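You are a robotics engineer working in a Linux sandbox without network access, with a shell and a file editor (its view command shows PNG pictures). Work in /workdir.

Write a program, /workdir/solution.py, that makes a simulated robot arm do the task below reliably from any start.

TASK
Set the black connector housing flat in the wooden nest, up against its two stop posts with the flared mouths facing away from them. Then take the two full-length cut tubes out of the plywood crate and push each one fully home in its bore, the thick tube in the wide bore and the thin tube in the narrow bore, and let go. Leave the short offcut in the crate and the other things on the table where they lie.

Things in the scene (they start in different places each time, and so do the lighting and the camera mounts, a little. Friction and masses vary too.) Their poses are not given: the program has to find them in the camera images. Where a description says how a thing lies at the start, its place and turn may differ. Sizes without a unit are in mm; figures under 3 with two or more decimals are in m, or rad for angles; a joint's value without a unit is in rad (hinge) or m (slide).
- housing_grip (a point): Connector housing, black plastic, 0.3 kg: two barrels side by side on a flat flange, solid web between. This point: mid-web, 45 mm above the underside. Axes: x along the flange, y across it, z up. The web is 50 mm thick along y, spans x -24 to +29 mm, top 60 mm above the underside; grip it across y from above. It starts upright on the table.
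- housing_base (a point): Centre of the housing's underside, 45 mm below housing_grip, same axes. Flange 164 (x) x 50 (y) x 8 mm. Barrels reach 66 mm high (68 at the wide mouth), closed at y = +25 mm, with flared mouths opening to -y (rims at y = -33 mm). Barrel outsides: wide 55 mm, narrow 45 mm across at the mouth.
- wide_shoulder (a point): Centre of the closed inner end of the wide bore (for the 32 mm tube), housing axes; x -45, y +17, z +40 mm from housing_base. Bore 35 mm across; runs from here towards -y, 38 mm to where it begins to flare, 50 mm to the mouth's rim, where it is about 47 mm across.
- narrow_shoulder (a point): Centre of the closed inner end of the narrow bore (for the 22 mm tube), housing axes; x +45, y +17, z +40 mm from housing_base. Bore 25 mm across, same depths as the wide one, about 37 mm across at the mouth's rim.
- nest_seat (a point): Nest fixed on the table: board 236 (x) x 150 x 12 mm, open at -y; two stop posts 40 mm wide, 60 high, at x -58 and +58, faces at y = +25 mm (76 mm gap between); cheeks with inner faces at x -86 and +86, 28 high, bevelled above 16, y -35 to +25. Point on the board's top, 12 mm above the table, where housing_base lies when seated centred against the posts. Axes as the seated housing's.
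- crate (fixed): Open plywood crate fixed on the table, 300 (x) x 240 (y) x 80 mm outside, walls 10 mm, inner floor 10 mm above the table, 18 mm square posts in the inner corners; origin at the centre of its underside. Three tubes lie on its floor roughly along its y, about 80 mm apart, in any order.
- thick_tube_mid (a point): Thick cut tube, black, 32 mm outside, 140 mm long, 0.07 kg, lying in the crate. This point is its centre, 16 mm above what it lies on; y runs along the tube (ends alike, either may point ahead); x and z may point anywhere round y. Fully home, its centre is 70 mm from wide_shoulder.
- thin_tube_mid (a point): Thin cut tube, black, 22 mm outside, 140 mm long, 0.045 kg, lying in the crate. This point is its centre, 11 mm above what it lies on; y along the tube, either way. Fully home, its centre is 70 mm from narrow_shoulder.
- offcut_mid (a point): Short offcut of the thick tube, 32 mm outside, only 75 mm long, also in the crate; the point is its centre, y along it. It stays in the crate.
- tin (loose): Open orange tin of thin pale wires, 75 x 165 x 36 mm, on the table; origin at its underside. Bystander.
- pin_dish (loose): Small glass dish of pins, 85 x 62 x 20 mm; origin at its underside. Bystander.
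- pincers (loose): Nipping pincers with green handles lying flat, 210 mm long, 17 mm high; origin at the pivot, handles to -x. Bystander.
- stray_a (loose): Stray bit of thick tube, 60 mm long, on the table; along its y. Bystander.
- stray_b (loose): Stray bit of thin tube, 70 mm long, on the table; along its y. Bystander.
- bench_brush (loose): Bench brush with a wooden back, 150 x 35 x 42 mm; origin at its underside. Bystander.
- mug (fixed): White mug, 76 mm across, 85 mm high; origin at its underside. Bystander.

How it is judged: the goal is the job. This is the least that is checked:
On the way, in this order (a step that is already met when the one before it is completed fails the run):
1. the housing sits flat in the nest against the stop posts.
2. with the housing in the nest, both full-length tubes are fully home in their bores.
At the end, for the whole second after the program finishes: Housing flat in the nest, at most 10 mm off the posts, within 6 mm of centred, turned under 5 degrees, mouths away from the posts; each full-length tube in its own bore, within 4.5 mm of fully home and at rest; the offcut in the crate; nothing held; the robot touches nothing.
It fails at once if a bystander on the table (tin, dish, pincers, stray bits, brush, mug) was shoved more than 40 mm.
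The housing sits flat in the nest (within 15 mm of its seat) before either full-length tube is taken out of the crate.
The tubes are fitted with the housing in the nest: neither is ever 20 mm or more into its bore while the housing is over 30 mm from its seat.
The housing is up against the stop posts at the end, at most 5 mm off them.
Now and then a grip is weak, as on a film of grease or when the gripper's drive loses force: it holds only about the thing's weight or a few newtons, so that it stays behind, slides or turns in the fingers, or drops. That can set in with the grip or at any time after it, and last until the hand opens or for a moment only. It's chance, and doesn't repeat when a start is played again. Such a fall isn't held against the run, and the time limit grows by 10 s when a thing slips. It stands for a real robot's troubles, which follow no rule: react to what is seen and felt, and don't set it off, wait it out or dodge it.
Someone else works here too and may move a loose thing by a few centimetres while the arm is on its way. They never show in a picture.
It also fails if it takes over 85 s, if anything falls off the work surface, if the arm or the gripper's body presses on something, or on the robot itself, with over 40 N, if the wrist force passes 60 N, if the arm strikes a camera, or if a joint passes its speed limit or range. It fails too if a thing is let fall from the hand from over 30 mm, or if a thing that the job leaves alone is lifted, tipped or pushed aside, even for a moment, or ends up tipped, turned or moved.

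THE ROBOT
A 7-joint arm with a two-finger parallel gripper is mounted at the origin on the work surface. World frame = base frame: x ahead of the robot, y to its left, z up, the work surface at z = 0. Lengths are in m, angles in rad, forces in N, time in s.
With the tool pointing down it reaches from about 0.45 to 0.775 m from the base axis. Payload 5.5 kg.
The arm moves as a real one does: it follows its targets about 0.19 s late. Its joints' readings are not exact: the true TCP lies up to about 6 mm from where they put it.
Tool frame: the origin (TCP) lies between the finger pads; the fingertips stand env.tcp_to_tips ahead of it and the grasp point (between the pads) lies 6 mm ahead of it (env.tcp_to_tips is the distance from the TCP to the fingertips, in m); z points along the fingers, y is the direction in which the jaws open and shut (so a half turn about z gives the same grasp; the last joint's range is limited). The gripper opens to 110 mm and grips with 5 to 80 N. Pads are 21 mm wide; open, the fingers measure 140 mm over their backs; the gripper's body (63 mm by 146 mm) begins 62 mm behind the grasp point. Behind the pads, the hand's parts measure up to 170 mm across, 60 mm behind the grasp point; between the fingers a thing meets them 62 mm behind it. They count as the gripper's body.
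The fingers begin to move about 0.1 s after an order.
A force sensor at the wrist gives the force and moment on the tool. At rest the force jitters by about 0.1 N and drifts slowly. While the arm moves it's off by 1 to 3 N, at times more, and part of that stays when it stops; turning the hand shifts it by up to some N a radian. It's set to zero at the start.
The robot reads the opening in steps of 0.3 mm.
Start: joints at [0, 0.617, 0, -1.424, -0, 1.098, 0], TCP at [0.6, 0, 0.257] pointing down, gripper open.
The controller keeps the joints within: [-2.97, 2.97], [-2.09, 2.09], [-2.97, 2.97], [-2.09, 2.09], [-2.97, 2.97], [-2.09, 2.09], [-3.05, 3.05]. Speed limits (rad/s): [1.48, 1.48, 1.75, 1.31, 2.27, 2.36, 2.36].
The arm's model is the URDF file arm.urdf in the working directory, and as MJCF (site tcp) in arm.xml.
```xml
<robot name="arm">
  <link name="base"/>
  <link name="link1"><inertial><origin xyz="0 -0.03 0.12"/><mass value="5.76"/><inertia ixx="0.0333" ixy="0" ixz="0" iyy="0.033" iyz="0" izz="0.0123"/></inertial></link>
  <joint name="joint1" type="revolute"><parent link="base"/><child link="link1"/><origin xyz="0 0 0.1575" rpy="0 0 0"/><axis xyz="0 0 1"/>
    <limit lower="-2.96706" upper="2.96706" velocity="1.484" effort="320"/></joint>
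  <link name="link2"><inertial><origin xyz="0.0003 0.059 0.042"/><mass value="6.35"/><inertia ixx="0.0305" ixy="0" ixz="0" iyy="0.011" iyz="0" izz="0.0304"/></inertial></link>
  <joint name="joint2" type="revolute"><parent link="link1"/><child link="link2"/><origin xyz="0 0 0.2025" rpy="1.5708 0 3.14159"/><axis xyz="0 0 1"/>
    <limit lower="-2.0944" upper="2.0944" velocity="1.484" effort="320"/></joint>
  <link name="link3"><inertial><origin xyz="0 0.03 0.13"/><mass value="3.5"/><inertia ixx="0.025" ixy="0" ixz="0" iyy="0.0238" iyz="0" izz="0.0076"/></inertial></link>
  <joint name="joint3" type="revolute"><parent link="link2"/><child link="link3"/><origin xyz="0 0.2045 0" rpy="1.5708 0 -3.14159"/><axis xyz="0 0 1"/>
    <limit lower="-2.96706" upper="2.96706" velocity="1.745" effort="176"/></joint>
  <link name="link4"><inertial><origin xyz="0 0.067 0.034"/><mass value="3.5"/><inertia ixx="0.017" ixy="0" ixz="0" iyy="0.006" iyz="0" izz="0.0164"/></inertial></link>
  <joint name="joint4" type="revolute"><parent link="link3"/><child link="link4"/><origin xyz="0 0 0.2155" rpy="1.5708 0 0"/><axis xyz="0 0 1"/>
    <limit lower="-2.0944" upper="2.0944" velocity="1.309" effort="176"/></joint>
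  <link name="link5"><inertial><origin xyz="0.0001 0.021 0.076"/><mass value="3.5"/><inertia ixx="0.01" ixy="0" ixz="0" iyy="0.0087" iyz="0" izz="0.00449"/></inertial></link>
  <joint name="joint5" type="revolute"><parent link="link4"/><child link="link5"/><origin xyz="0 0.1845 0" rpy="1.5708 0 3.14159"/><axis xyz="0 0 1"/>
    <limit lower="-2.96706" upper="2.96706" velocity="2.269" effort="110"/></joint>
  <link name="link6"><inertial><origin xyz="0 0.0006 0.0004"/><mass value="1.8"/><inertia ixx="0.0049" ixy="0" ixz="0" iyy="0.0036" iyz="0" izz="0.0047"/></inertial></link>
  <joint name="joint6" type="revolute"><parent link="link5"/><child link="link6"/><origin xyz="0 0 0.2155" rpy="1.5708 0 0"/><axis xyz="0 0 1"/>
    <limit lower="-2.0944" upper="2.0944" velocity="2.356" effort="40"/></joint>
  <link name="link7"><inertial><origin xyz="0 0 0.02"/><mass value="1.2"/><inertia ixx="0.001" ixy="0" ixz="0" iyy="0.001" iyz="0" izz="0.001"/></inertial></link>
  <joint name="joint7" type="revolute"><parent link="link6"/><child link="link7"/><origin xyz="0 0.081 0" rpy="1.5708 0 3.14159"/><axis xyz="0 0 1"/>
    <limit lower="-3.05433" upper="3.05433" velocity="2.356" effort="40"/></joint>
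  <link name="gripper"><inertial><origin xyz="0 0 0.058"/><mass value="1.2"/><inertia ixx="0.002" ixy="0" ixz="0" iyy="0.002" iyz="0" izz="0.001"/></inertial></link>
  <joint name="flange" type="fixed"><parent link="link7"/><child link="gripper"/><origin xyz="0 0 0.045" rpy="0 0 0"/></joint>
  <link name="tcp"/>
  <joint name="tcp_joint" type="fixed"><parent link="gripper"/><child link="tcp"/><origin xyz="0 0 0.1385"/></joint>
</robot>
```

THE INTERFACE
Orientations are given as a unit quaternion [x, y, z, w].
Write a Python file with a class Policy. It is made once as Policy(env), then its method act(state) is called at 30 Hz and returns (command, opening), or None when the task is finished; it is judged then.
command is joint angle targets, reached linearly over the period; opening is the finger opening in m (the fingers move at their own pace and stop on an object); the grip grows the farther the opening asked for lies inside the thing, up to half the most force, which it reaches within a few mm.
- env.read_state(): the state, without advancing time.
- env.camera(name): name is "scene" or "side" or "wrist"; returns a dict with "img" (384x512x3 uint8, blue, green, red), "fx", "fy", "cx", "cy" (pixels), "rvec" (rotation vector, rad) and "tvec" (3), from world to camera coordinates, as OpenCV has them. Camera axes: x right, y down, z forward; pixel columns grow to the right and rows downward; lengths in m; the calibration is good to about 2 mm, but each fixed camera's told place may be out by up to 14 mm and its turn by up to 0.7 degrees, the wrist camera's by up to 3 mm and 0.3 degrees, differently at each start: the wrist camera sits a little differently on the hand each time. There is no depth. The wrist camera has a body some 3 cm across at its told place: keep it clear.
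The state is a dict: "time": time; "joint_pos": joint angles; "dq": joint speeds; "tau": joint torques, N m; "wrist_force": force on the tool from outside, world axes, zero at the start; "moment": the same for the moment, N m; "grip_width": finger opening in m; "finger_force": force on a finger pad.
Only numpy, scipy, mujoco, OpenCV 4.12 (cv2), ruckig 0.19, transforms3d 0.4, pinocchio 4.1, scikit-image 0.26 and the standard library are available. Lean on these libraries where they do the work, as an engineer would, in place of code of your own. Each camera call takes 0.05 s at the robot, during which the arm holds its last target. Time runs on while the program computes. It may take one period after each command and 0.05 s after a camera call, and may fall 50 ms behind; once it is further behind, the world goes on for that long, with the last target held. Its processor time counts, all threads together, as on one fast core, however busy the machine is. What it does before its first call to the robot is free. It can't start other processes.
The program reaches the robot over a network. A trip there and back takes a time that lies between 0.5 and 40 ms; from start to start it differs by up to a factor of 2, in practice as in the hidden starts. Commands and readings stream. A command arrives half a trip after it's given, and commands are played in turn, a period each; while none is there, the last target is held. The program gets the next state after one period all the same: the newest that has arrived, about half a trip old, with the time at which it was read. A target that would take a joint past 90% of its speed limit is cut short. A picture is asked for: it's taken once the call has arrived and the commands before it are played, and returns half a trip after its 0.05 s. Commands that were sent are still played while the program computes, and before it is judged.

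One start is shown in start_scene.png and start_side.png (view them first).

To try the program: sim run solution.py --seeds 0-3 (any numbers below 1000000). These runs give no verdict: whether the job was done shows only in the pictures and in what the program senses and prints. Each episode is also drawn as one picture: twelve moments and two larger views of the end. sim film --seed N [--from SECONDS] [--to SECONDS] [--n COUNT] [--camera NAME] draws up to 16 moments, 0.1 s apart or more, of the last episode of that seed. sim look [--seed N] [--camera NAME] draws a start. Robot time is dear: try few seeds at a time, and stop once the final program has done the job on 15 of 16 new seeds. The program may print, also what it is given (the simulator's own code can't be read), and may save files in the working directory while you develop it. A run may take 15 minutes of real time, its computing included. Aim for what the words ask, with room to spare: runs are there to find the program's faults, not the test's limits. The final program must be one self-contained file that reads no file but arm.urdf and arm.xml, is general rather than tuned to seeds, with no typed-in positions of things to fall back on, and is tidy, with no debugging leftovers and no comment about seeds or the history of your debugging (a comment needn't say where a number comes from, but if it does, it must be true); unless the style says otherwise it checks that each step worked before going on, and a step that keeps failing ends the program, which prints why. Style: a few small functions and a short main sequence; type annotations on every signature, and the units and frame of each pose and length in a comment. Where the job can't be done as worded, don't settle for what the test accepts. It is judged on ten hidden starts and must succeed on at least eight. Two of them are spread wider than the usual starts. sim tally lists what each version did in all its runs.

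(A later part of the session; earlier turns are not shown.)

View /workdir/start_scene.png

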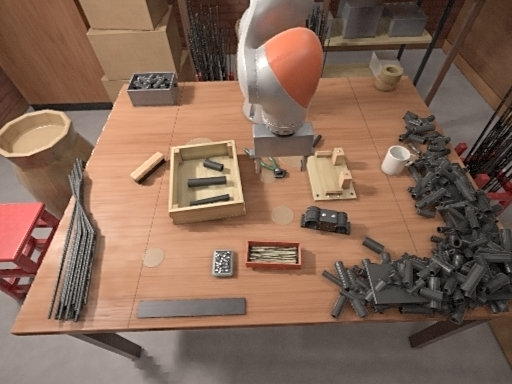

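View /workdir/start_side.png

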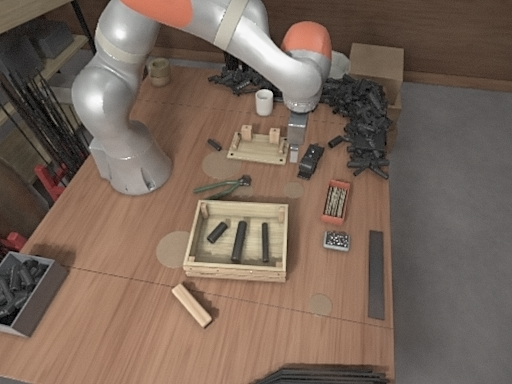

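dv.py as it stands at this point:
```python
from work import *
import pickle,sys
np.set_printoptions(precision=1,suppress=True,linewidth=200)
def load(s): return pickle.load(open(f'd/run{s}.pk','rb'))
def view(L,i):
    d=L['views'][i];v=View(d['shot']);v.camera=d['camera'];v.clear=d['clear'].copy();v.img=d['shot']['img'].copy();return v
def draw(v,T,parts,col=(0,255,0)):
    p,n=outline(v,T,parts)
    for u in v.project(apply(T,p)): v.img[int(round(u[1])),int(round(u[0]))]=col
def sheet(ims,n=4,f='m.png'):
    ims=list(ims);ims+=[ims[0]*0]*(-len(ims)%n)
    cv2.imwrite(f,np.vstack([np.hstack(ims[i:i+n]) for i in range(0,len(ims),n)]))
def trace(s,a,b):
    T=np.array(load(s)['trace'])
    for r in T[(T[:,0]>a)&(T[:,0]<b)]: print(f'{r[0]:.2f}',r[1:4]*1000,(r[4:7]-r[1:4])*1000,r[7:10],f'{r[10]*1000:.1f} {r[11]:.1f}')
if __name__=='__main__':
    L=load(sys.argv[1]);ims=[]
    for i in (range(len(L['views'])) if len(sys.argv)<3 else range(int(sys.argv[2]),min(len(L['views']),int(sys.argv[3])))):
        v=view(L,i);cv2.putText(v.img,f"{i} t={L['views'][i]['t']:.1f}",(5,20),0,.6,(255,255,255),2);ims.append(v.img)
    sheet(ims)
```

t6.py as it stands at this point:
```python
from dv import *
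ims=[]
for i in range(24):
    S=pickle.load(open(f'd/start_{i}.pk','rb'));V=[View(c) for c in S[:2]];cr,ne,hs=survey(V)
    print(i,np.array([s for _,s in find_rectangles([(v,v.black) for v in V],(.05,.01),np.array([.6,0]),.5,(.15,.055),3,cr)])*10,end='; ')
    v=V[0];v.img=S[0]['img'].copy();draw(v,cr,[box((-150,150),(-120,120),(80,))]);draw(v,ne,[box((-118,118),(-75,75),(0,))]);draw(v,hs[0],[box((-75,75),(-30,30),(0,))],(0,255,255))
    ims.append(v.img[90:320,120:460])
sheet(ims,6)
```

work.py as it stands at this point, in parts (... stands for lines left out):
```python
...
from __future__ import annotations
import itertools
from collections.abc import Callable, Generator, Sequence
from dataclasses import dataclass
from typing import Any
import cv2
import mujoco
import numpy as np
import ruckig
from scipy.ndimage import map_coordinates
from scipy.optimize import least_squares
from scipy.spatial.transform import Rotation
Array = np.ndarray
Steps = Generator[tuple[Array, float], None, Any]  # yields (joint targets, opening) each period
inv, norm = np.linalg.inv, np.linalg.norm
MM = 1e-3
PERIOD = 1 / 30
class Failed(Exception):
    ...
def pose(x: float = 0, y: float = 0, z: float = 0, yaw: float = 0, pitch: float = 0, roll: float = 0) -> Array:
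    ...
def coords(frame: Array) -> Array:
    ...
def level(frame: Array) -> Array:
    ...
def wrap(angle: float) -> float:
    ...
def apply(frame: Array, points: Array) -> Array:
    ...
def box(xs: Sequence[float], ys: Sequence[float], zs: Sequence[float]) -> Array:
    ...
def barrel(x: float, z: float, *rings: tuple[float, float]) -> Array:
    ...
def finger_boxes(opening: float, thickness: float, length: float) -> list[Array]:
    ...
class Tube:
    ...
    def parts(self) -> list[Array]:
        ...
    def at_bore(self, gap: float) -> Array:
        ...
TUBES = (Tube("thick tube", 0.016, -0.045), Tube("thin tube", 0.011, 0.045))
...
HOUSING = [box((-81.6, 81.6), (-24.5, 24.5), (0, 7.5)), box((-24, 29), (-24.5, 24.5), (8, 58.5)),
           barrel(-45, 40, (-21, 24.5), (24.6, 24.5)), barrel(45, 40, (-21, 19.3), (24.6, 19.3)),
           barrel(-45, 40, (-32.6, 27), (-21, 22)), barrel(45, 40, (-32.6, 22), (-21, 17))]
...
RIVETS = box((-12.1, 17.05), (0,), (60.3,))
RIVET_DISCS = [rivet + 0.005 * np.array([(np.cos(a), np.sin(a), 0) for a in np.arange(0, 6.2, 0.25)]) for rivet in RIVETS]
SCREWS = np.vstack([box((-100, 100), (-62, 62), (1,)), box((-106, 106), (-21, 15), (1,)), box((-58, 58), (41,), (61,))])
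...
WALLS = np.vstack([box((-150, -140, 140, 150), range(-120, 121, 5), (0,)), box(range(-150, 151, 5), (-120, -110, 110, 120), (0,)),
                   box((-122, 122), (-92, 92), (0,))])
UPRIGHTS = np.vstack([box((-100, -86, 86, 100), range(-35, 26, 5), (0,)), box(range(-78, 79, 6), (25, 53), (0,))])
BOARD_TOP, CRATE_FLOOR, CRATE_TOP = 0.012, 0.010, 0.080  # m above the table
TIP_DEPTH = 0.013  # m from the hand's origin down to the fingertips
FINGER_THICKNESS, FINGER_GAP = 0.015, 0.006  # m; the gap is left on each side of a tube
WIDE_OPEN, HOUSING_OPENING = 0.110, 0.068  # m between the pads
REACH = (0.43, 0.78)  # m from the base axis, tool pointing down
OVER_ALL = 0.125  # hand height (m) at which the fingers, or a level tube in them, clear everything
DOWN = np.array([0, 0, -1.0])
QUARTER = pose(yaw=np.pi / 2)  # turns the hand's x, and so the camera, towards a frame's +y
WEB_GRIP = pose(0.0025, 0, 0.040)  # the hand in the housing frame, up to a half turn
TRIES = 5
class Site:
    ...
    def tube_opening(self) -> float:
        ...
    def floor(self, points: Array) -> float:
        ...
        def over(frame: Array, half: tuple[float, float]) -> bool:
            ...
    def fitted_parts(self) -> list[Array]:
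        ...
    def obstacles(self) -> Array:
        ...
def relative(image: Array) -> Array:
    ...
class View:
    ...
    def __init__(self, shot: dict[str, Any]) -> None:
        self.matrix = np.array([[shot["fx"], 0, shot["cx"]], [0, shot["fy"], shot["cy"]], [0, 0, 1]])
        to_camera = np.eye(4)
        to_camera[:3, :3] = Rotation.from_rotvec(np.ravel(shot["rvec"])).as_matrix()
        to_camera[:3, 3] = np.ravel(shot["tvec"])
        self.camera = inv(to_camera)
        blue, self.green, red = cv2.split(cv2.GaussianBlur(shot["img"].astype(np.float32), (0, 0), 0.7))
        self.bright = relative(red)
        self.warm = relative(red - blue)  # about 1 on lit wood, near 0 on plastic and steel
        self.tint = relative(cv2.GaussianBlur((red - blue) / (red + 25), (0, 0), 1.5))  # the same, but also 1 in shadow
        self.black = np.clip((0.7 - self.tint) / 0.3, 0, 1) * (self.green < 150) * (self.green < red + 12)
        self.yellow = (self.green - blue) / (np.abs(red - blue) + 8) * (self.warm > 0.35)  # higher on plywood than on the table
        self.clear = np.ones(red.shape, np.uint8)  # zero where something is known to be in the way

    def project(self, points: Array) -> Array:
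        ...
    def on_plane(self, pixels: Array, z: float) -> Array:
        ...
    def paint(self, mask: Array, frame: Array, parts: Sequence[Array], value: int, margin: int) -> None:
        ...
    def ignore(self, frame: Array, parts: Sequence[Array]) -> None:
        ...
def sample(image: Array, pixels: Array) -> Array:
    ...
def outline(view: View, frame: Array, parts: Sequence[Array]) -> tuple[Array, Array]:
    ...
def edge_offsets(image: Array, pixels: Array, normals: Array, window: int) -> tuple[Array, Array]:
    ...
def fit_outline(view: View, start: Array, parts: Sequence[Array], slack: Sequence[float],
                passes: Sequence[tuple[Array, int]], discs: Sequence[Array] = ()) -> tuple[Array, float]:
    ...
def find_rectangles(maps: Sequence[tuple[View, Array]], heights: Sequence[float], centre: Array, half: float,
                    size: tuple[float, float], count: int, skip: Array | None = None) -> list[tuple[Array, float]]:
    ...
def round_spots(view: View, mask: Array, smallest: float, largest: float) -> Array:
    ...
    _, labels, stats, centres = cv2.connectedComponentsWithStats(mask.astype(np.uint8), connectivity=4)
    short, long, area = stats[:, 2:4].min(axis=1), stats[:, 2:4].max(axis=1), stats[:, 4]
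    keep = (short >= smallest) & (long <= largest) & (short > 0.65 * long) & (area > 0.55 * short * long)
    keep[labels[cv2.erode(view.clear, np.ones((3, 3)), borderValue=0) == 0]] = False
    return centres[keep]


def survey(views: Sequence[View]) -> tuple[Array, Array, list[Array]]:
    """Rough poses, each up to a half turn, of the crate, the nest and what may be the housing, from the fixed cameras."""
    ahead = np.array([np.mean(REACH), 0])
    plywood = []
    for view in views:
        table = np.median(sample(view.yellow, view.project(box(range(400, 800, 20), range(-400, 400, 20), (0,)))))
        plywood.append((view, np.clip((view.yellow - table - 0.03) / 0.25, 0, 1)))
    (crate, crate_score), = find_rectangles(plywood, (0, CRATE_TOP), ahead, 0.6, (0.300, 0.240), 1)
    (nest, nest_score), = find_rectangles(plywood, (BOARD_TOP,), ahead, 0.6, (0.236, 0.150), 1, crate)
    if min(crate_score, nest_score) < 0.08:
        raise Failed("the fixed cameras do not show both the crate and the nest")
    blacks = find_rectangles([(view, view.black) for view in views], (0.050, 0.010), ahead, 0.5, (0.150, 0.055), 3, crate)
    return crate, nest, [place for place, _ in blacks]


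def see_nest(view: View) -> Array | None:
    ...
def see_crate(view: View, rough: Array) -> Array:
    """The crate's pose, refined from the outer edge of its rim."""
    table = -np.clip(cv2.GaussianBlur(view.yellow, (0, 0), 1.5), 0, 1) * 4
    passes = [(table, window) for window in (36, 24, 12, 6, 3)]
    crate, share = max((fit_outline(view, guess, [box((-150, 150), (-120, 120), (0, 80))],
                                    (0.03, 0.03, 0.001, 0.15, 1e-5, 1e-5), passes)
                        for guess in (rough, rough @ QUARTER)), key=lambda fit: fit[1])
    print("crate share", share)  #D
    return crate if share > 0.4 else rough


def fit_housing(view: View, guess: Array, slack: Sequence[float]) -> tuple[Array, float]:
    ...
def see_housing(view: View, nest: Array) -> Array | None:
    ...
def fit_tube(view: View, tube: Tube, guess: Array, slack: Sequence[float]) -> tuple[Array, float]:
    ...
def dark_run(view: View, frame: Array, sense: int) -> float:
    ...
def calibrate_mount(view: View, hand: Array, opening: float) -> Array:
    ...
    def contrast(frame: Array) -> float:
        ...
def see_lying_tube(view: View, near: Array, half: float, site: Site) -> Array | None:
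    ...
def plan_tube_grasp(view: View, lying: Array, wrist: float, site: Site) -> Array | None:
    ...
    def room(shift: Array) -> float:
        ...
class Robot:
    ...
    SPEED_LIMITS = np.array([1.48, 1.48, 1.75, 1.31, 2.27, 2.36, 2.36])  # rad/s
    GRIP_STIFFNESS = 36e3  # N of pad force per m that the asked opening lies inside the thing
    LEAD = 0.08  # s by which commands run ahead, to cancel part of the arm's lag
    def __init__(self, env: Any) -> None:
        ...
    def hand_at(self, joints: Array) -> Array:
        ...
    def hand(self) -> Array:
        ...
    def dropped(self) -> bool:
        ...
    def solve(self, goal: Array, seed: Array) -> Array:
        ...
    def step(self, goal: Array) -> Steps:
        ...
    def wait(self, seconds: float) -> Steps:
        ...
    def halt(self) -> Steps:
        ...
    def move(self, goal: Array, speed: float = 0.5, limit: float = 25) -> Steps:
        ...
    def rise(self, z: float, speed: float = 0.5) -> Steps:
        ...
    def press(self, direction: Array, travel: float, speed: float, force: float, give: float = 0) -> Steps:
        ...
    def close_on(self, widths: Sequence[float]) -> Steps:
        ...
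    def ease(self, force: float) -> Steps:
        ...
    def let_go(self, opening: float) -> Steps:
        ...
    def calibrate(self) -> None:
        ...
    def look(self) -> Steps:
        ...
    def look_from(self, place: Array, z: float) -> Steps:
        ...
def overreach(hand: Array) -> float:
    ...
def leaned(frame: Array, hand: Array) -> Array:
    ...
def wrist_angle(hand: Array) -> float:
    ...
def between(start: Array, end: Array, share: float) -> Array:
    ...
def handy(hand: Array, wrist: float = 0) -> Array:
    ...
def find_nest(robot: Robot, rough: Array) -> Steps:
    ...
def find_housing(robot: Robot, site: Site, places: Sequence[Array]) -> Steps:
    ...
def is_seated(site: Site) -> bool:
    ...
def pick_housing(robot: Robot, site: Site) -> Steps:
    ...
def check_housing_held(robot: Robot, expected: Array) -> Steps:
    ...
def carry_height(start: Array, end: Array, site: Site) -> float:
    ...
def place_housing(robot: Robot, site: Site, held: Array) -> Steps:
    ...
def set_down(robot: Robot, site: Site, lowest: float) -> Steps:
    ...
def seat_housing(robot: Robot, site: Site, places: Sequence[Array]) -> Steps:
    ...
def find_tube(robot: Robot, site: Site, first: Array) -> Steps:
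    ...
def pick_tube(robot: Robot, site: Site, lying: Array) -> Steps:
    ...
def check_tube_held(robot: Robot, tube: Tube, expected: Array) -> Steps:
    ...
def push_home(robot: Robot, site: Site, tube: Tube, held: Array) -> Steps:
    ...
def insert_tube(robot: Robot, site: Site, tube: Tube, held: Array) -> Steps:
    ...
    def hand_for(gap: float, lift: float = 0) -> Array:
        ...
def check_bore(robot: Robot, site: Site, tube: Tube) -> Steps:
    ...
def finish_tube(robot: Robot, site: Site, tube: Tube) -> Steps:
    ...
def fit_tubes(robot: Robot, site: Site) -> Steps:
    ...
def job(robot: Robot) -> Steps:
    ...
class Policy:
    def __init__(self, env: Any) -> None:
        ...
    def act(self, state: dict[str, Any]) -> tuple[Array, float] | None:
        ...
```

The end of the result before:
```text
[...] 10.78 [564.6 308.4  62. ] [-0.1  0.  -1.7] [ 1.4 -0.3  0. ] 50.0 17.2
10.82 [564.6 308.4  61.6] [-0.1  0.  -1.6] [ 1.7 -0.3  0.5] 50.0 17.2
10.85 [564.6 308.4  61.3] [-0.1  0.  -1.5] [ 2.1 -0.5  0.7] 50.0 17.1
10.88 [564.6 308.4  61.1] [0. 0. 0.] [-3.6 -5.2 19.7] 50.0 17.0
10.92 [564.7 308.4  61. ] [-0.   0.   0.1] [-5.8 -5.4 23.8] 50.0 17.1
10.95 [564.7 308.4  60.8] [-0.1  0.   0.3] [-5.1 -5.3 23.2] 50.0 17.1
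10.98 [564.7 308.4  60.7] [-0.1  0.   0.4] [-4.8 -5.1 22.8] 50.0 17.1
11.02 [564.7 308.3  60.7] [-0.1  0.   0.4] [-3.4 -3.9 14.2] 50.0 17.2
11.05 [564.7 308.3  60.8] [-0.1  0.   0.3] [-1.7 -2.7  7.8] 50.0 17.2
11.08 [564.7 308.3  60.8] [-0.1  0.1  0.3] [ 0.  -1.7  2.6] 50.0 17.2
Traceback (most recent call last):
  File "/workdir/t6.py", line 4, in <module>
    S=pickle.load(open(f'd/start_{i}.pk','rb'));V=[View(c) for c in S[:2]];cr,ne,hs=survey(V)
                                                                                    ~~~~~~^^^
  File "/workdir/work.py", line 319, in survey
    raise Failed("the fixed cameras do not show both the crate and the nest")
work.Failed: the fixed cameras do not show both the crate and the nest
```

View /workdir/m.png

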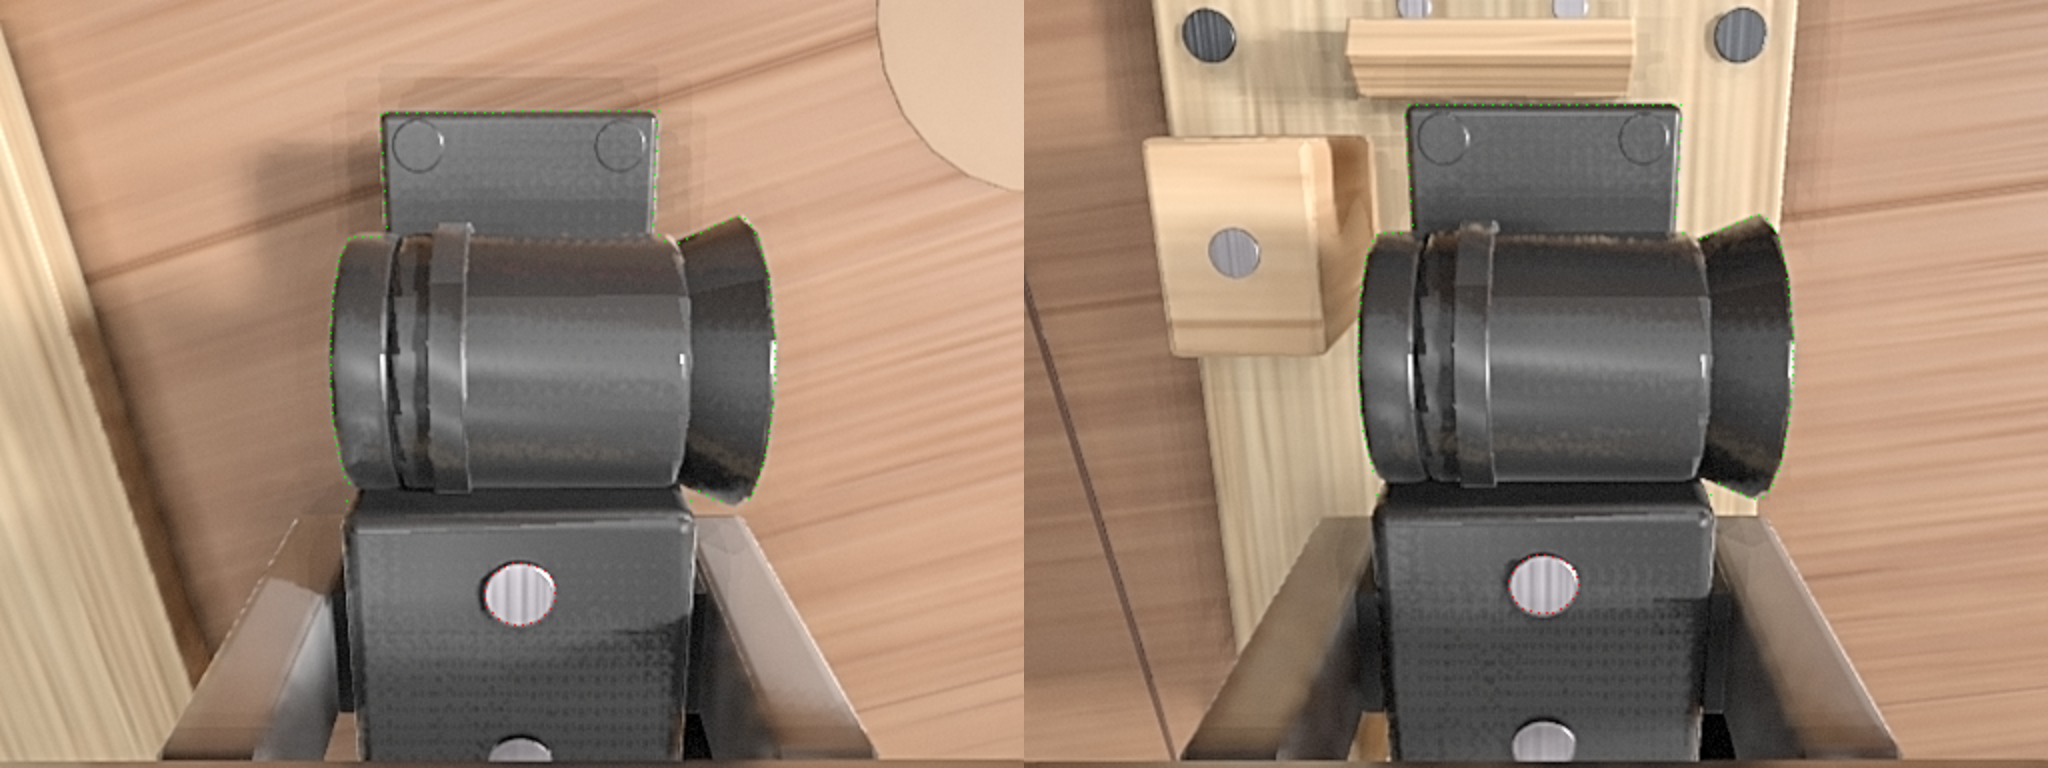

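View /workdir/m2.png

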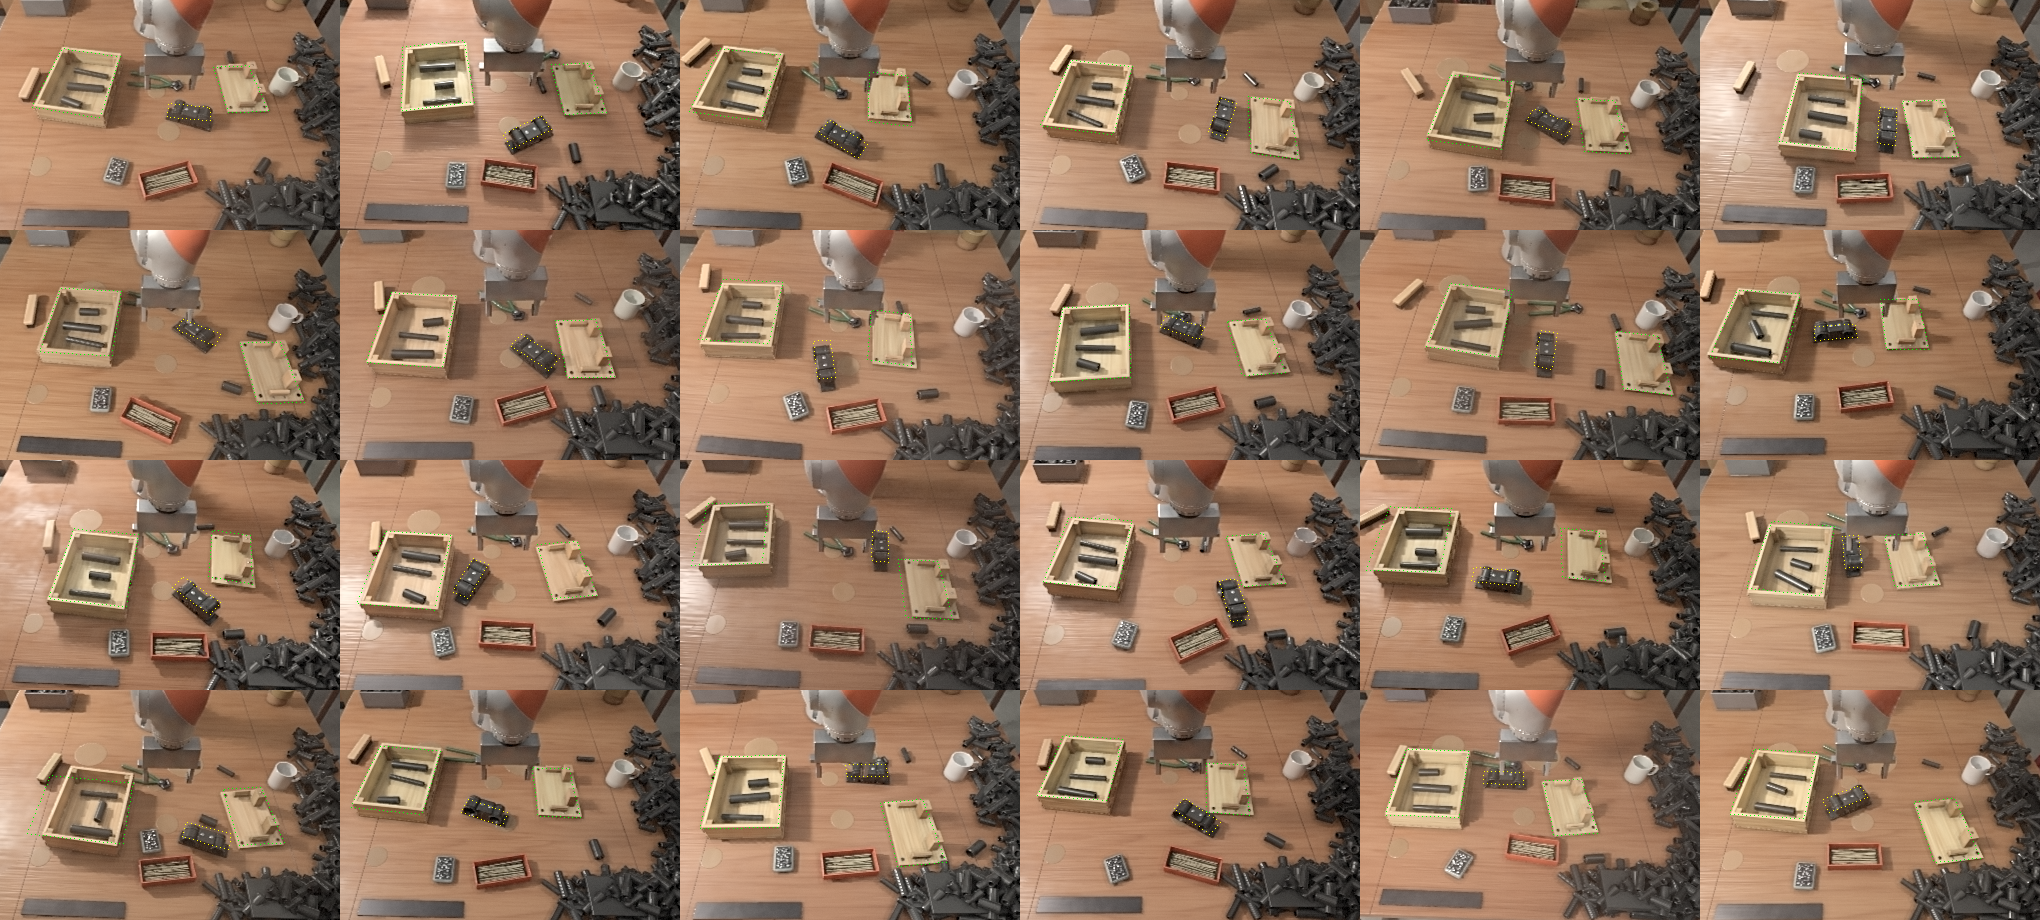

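```bash
cd /workdir; python -c "
from dv import *
trace(3,8.5,9.3)
ims=[]
for i in (6,14,18,13,17,1):
    S=pickle.load(open(f'd/start_{i}.pk','rb'));V=[View(c) for c in S[:2]]
    ax=np.arange(-.35,.35,.003);g=np.dstack([*np.meshgrid(.55+ax,-.2+ax),np.full((len(ax),)*2,.08)]);row=[]
    for v,c in zip(V,S):
        table = np.median(sample(v.yellow, v.project(box(range(400, 800, 20), range(-400, 400, 20), (0,)))))
        row+=[cv2.remap(c['img'],v.project(g).astype(np.float32),None,1),cv2.cvtColor((np.clip((sample(v.yellow,v.project(g))-table-.03)/.25,0,1)*255).astype(np.uint8),8)]
    ims+=row
sheet(ims,8)"
```

View /workdir/m.png

```text
8.52 [558.4 253.6 106.4] [ 3.  33.1  0.1] [ 2.2 -0.5 -2.5] 49.7 40.0
8.55 [559.3 261.9 106.4] [ 2.3 28.8  0.1] [ 1.5  0.5 -3.6] 49.7 40.0
8.58 [560.1 269.8 106.4] [ 1.7 23.5  0.1] [ 1.1  1.2 -2.8] 49.7 40.0
8.62 [560.7 277.  106.5] [ 1.1 17.6  0. ] [ 0.3  2.1 -2.9] 49.7 40.0
8.65 [561.  283.2 106.4] [ 0.8 12.1  0.1] [ 0.7  3.8 -2.6] 49.7 40.0
8.68 [561.3 288.  106.4] [0.6 7.4 0.1] [ 0.7  3.1 -2.8] 49.7 40.0
8.72 [561.4 291.4 106.3] [0.4 4.  0.1] [-0.1  2.8 -4.1] 49.7 40.0
8.75 [561.5 293.6 106.3] [0.3 1.8 0.2] [-0.   2.4 -3.7] 49.7 40.0
8.78 [561.6 294.7 106.3] [0.3 0.6 0.2] [-0.2  1.5 -3.4] 49.7 40.0
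8.82 [561.6 295.2 106.3] [0.2 0.1 0.2] [ 0.1  0.6 -3.6] 49.7 40.0
8.85 [561.7 295.4 106.3] [ 0.2 -0.   0.2] [ 0.  -0.  -3.5] 49.7 40.0
8.88 [561.7 295.4 106.3] [ 0.1 -0.1  0.2] [-0.  -0.3 -3.6] 49.7 40.0
8.92 [561.7 295.4 106.3] [ 0.1 -0.   0.1] [ 0.  -0.3 -3.4] 50.0 28.6
8.95 [561.7 295.4 106.3] [ 0.1 -0.   0.1] [-0.1 -0.2 -3.3] 50.0 28.3
8.98 [561.7 295.4 106.4] [ 0.1 -0.   0.1] [ 0.2 -0.3 -3.5] 50.0 28.3
9.02 [561.7 295.4 106.4] [0.1 0.  0.1] [ 0.1 -0.3 -3.5] 50.0 28.3
9.05 [561.8 295.3 106.4] [0.1 0.  0.1] [-0.  -0.  -3.6] 50.0 28.3
9.08 [561.8 295.3 106.4] [0.1 0.  0.1] [ 0.2 -0.2 -2.9] 50.0 27.3
9.12 [561.8 295.3 106.4] [0.1 0.  0.1] [ 0.1 -0.3 -3.1] 50.0 28.2
9.15 [561.8 295.3 106.4] [0.1 0.  0.1] [ 1.5 -0.4 -5.4] 50.0 18.4
9.18 [561.7 295.3 106.4] [0.1 0.1 0.1] [-0.1 -0.6 -3.6] 50.0 17.2
9.28 [561.8 295.3 106.4] [ 0.2  0.4 -0.1] [ 0.1 -0.3 -3.5] 50.0 17.2
```

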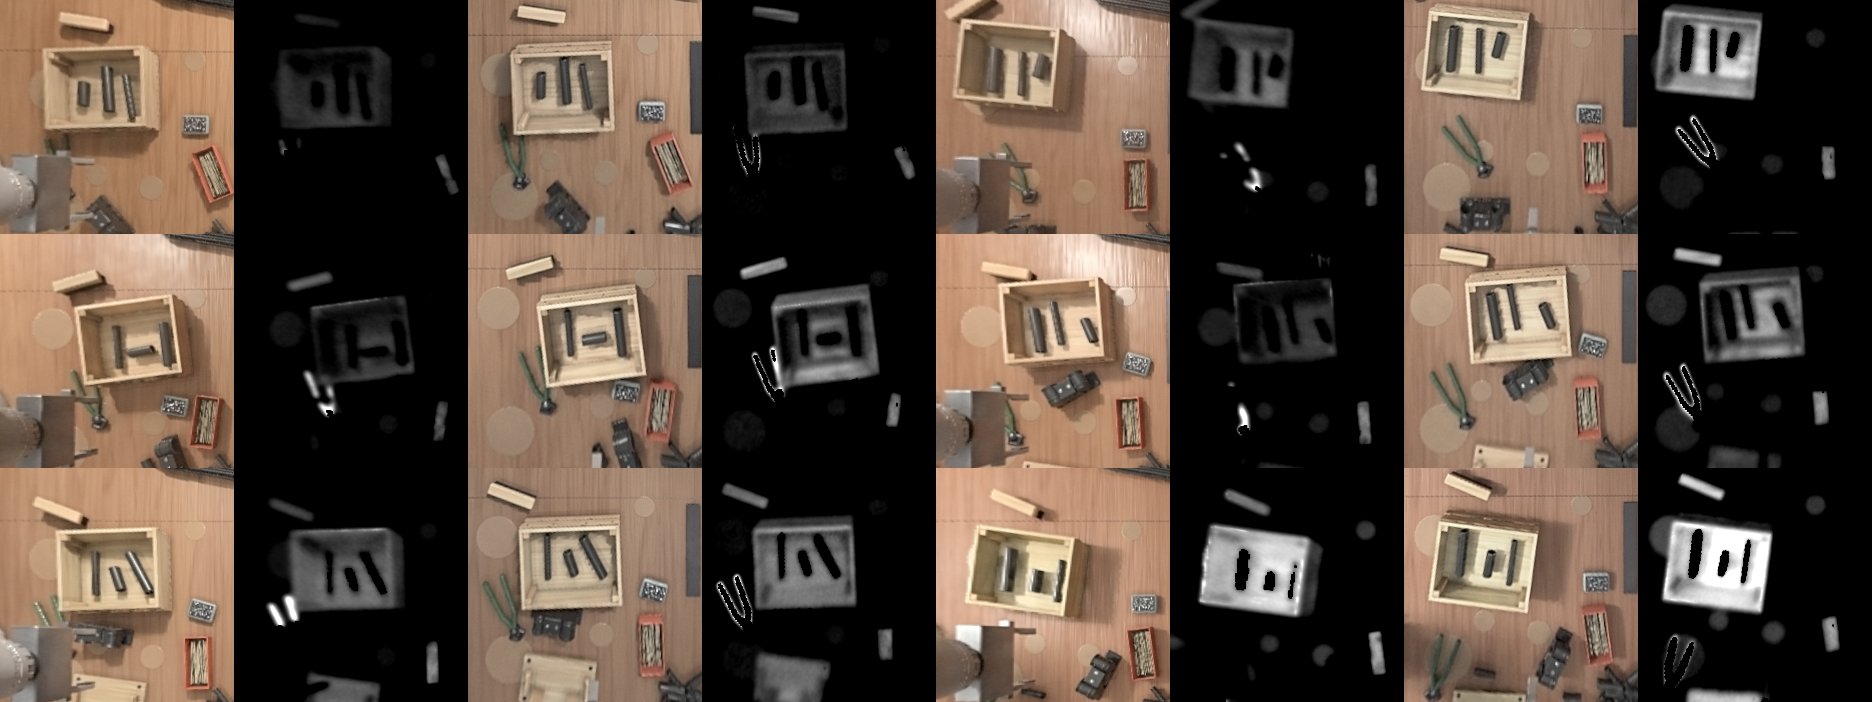

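```bash
cd /workdir; python - <<'E'
s=open('work.py').read()
def rep(a,b):
    global s
    assert s.count(a)==1,(s.count(a),a);s=s.replace(a,b)
def btw(a,b,new):
    global s
    i=s.index(a);j=s.index(b,i);s=s[:i]+new+s[j:]
btw("        self.yellow =","        self.clear =","        self.hue = (self.green - blue) / (np.abs(red - blue) + 8)  # higher on plywood than on the table\n")
btw("def survey","    (crate, crate_score)",'''def plywood(view: View, area: Array, ranks: tuple[float, float]) -> Array:
    """An image that is near 1 on plywood and 0 on the table.

    ranks are the percentiles at which table and plywood are expected among the world points (n, 3) of area.
    """
    def stretched(image: Array) -> Array:
        image = image * (view.warm > 0.4) * (view.hue < 1.1)
        values = sample(image, view.project(area))
        low, high = np.percentile(values[values > 0], ranks)
        return np.clip((image - low) / (high - low), 0, 1).astype(np.float32)

    return cv2.morphologyEx(0.7 * stretched(view.hue) + 0.3 * stretched(view.bright), cv2.MORPH_CLOSE, np.ones((9, 9)))


def survey(views: Sequence[View]) -> tuple[Array, Array, list[Array]]:
    """Rough poses, each up to a half turn, of the crate, the nest and what may be the housing, from the fixed cameras."""
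    ahead = np.array([np.mean(REACH), 0])
    table = box(range(350, 800, 10), range(-450, 450, 10), (0,))
    wood = [(view, plywood(view, table, (55, 90))) for view in views]
''')
s=s.replace("find_rectangles(plywood,","find_rectangles(wood,").replace("< 0.08:\n        raise","< 0.15:\n        raise")
rep("    if min(crate_score, nest_score)",'    print("survey", round(crate_score, 2), round(nest_score, 2))  #D\n    if min(crate_score, nest_score)')
rep("    table = -np.clip(cv2.GaussianBlur(view.yellow, (0, 0), 1.5), 0, 1) * 4\n","    around = apply(rough, box(range(-200, 201, 10), range(-160, 161, 10), (80,)))\n    table = 1 - cv2.GaussianBlur(plywood(view, around, (15, 70)), (0, 0), 1)\n")
open('work.py','w').write(s)
E
python t6.py | tr '\n' ' '; cp m.png m2.png; python -c "
from dv import *
ims=[]
for s in range(6):
    L=load(s)
    if s==4: L=load(4)
    v=view(L,10);c=L.get('site') and L['site'][0]
    if c is None: continue
    for d in (pose(),pose(.025,-.02,0,.1),pose(-.02,.025,0,1.5)):
        f=see_crate(v,c@d);print(coords(inv(c)@f)*1000)
    draw(v,f,[box((-150,150),(-120,120),(0,80))]);ims.append(v.img)
sheet(ims)"
```

View /workdir/m2.png

View /workdir/m.png

```text
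survey 0.51 0.63 0 [4.7 2.5 2.4]; survey 0.41 0.4 1 [5.3 3.  2.1]; survey 0.49 0.61 2 [4.5 2.2 2.1]; survey 0.41 0.53 3 [5.9 3.3 2.4]; survey 0.44 0.53 4 [3.5 2.7 2.2]; survey 0.47 0.63 5 [5.4 3.2 2.8]; survey 0.41 0.56 6 [5.  2.6 2.5]; survey 0.47 0.6 7 [5.  2.6 2.5]; survey 0.47 0.62 8 [4.7 2.8 2.4]; survey 0.52 0.53 9 [4.3 2.9 2.3]; survey 0.5 0.49 10 [4.2 2.6 1.8]; survey 0.41 0.52 11 [4.2 2.7 2.6]; survey 0.48 0.54 12 [4.4 3.  2.9]; survey 0.41 0.56 13 [5.8 2.7 2.6]; survey 0.42 0.44 14 [3.8 2.1 2.1]; survey 0.42 0.57 15 [5.5 3.9 3.2]; survey 0.41 0.54 16 [5.1 2.5 2.3]; survey 0.54 0.63 17 [5.3 2.4 2.4]; survey 0.31 0.53 18 [4.8 3.  2.4]; survey 0.48 0.62 19 [4.5 2.8 2.6]; survey 0.48 0.59 20 [4.3 2.6 2.3]; survey 0.55 0.62 21 [5.4 2.8 2.5]; survey 0.49 0.72 22 [3.4 2.4 2.3]; survey 0.58 0.58 23 [5.3 2.8 2.5]; crate share 0.9811320754716981
[ 0.7 -0.8  1.3  8.8 -0.   0. ]
crate share 0.9811320754716981
[ 0.7 -0.8  1.3  9.1 -0.   0. ]
crate share 0.9811320754716981
[    0.7    -0.8     1.3 -3133.      0.     -0. ]
crate share 0.6666666666666666
[ 0.4 -4.1  1.5  8.  -0.   0. ]
crate share 0.6571428571428571
[ 0.5 -4.1  1.4  8.6 -0.   0. ]
crate share 0.6857142857142857
[    0.4    -4.1     1.5 -3133.8     0.     -0. ]
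crate share 1.0
[-0.9 -1.5  1.3  5.9  0.   0. ]
crate share 0.5916666666666667
[ -1.1 -33.7   1.1  -5.3   0.    0. ]
crate share 1.0
[   -0.9    -1.4     1.4 -3136.6    -0.     -0. ]
crate share 0.7596153846153846
[ 1.5 -2.6  1.4 10.1  0.   0. ]
crate share 0.43243243243243246
[  33.6  -20.    -0.  1574.1   -0.     0. ]
crate share 0.7692307692307693
[    1.4    -2.5     1.5 -3132.1    -0.     -0. ]
```

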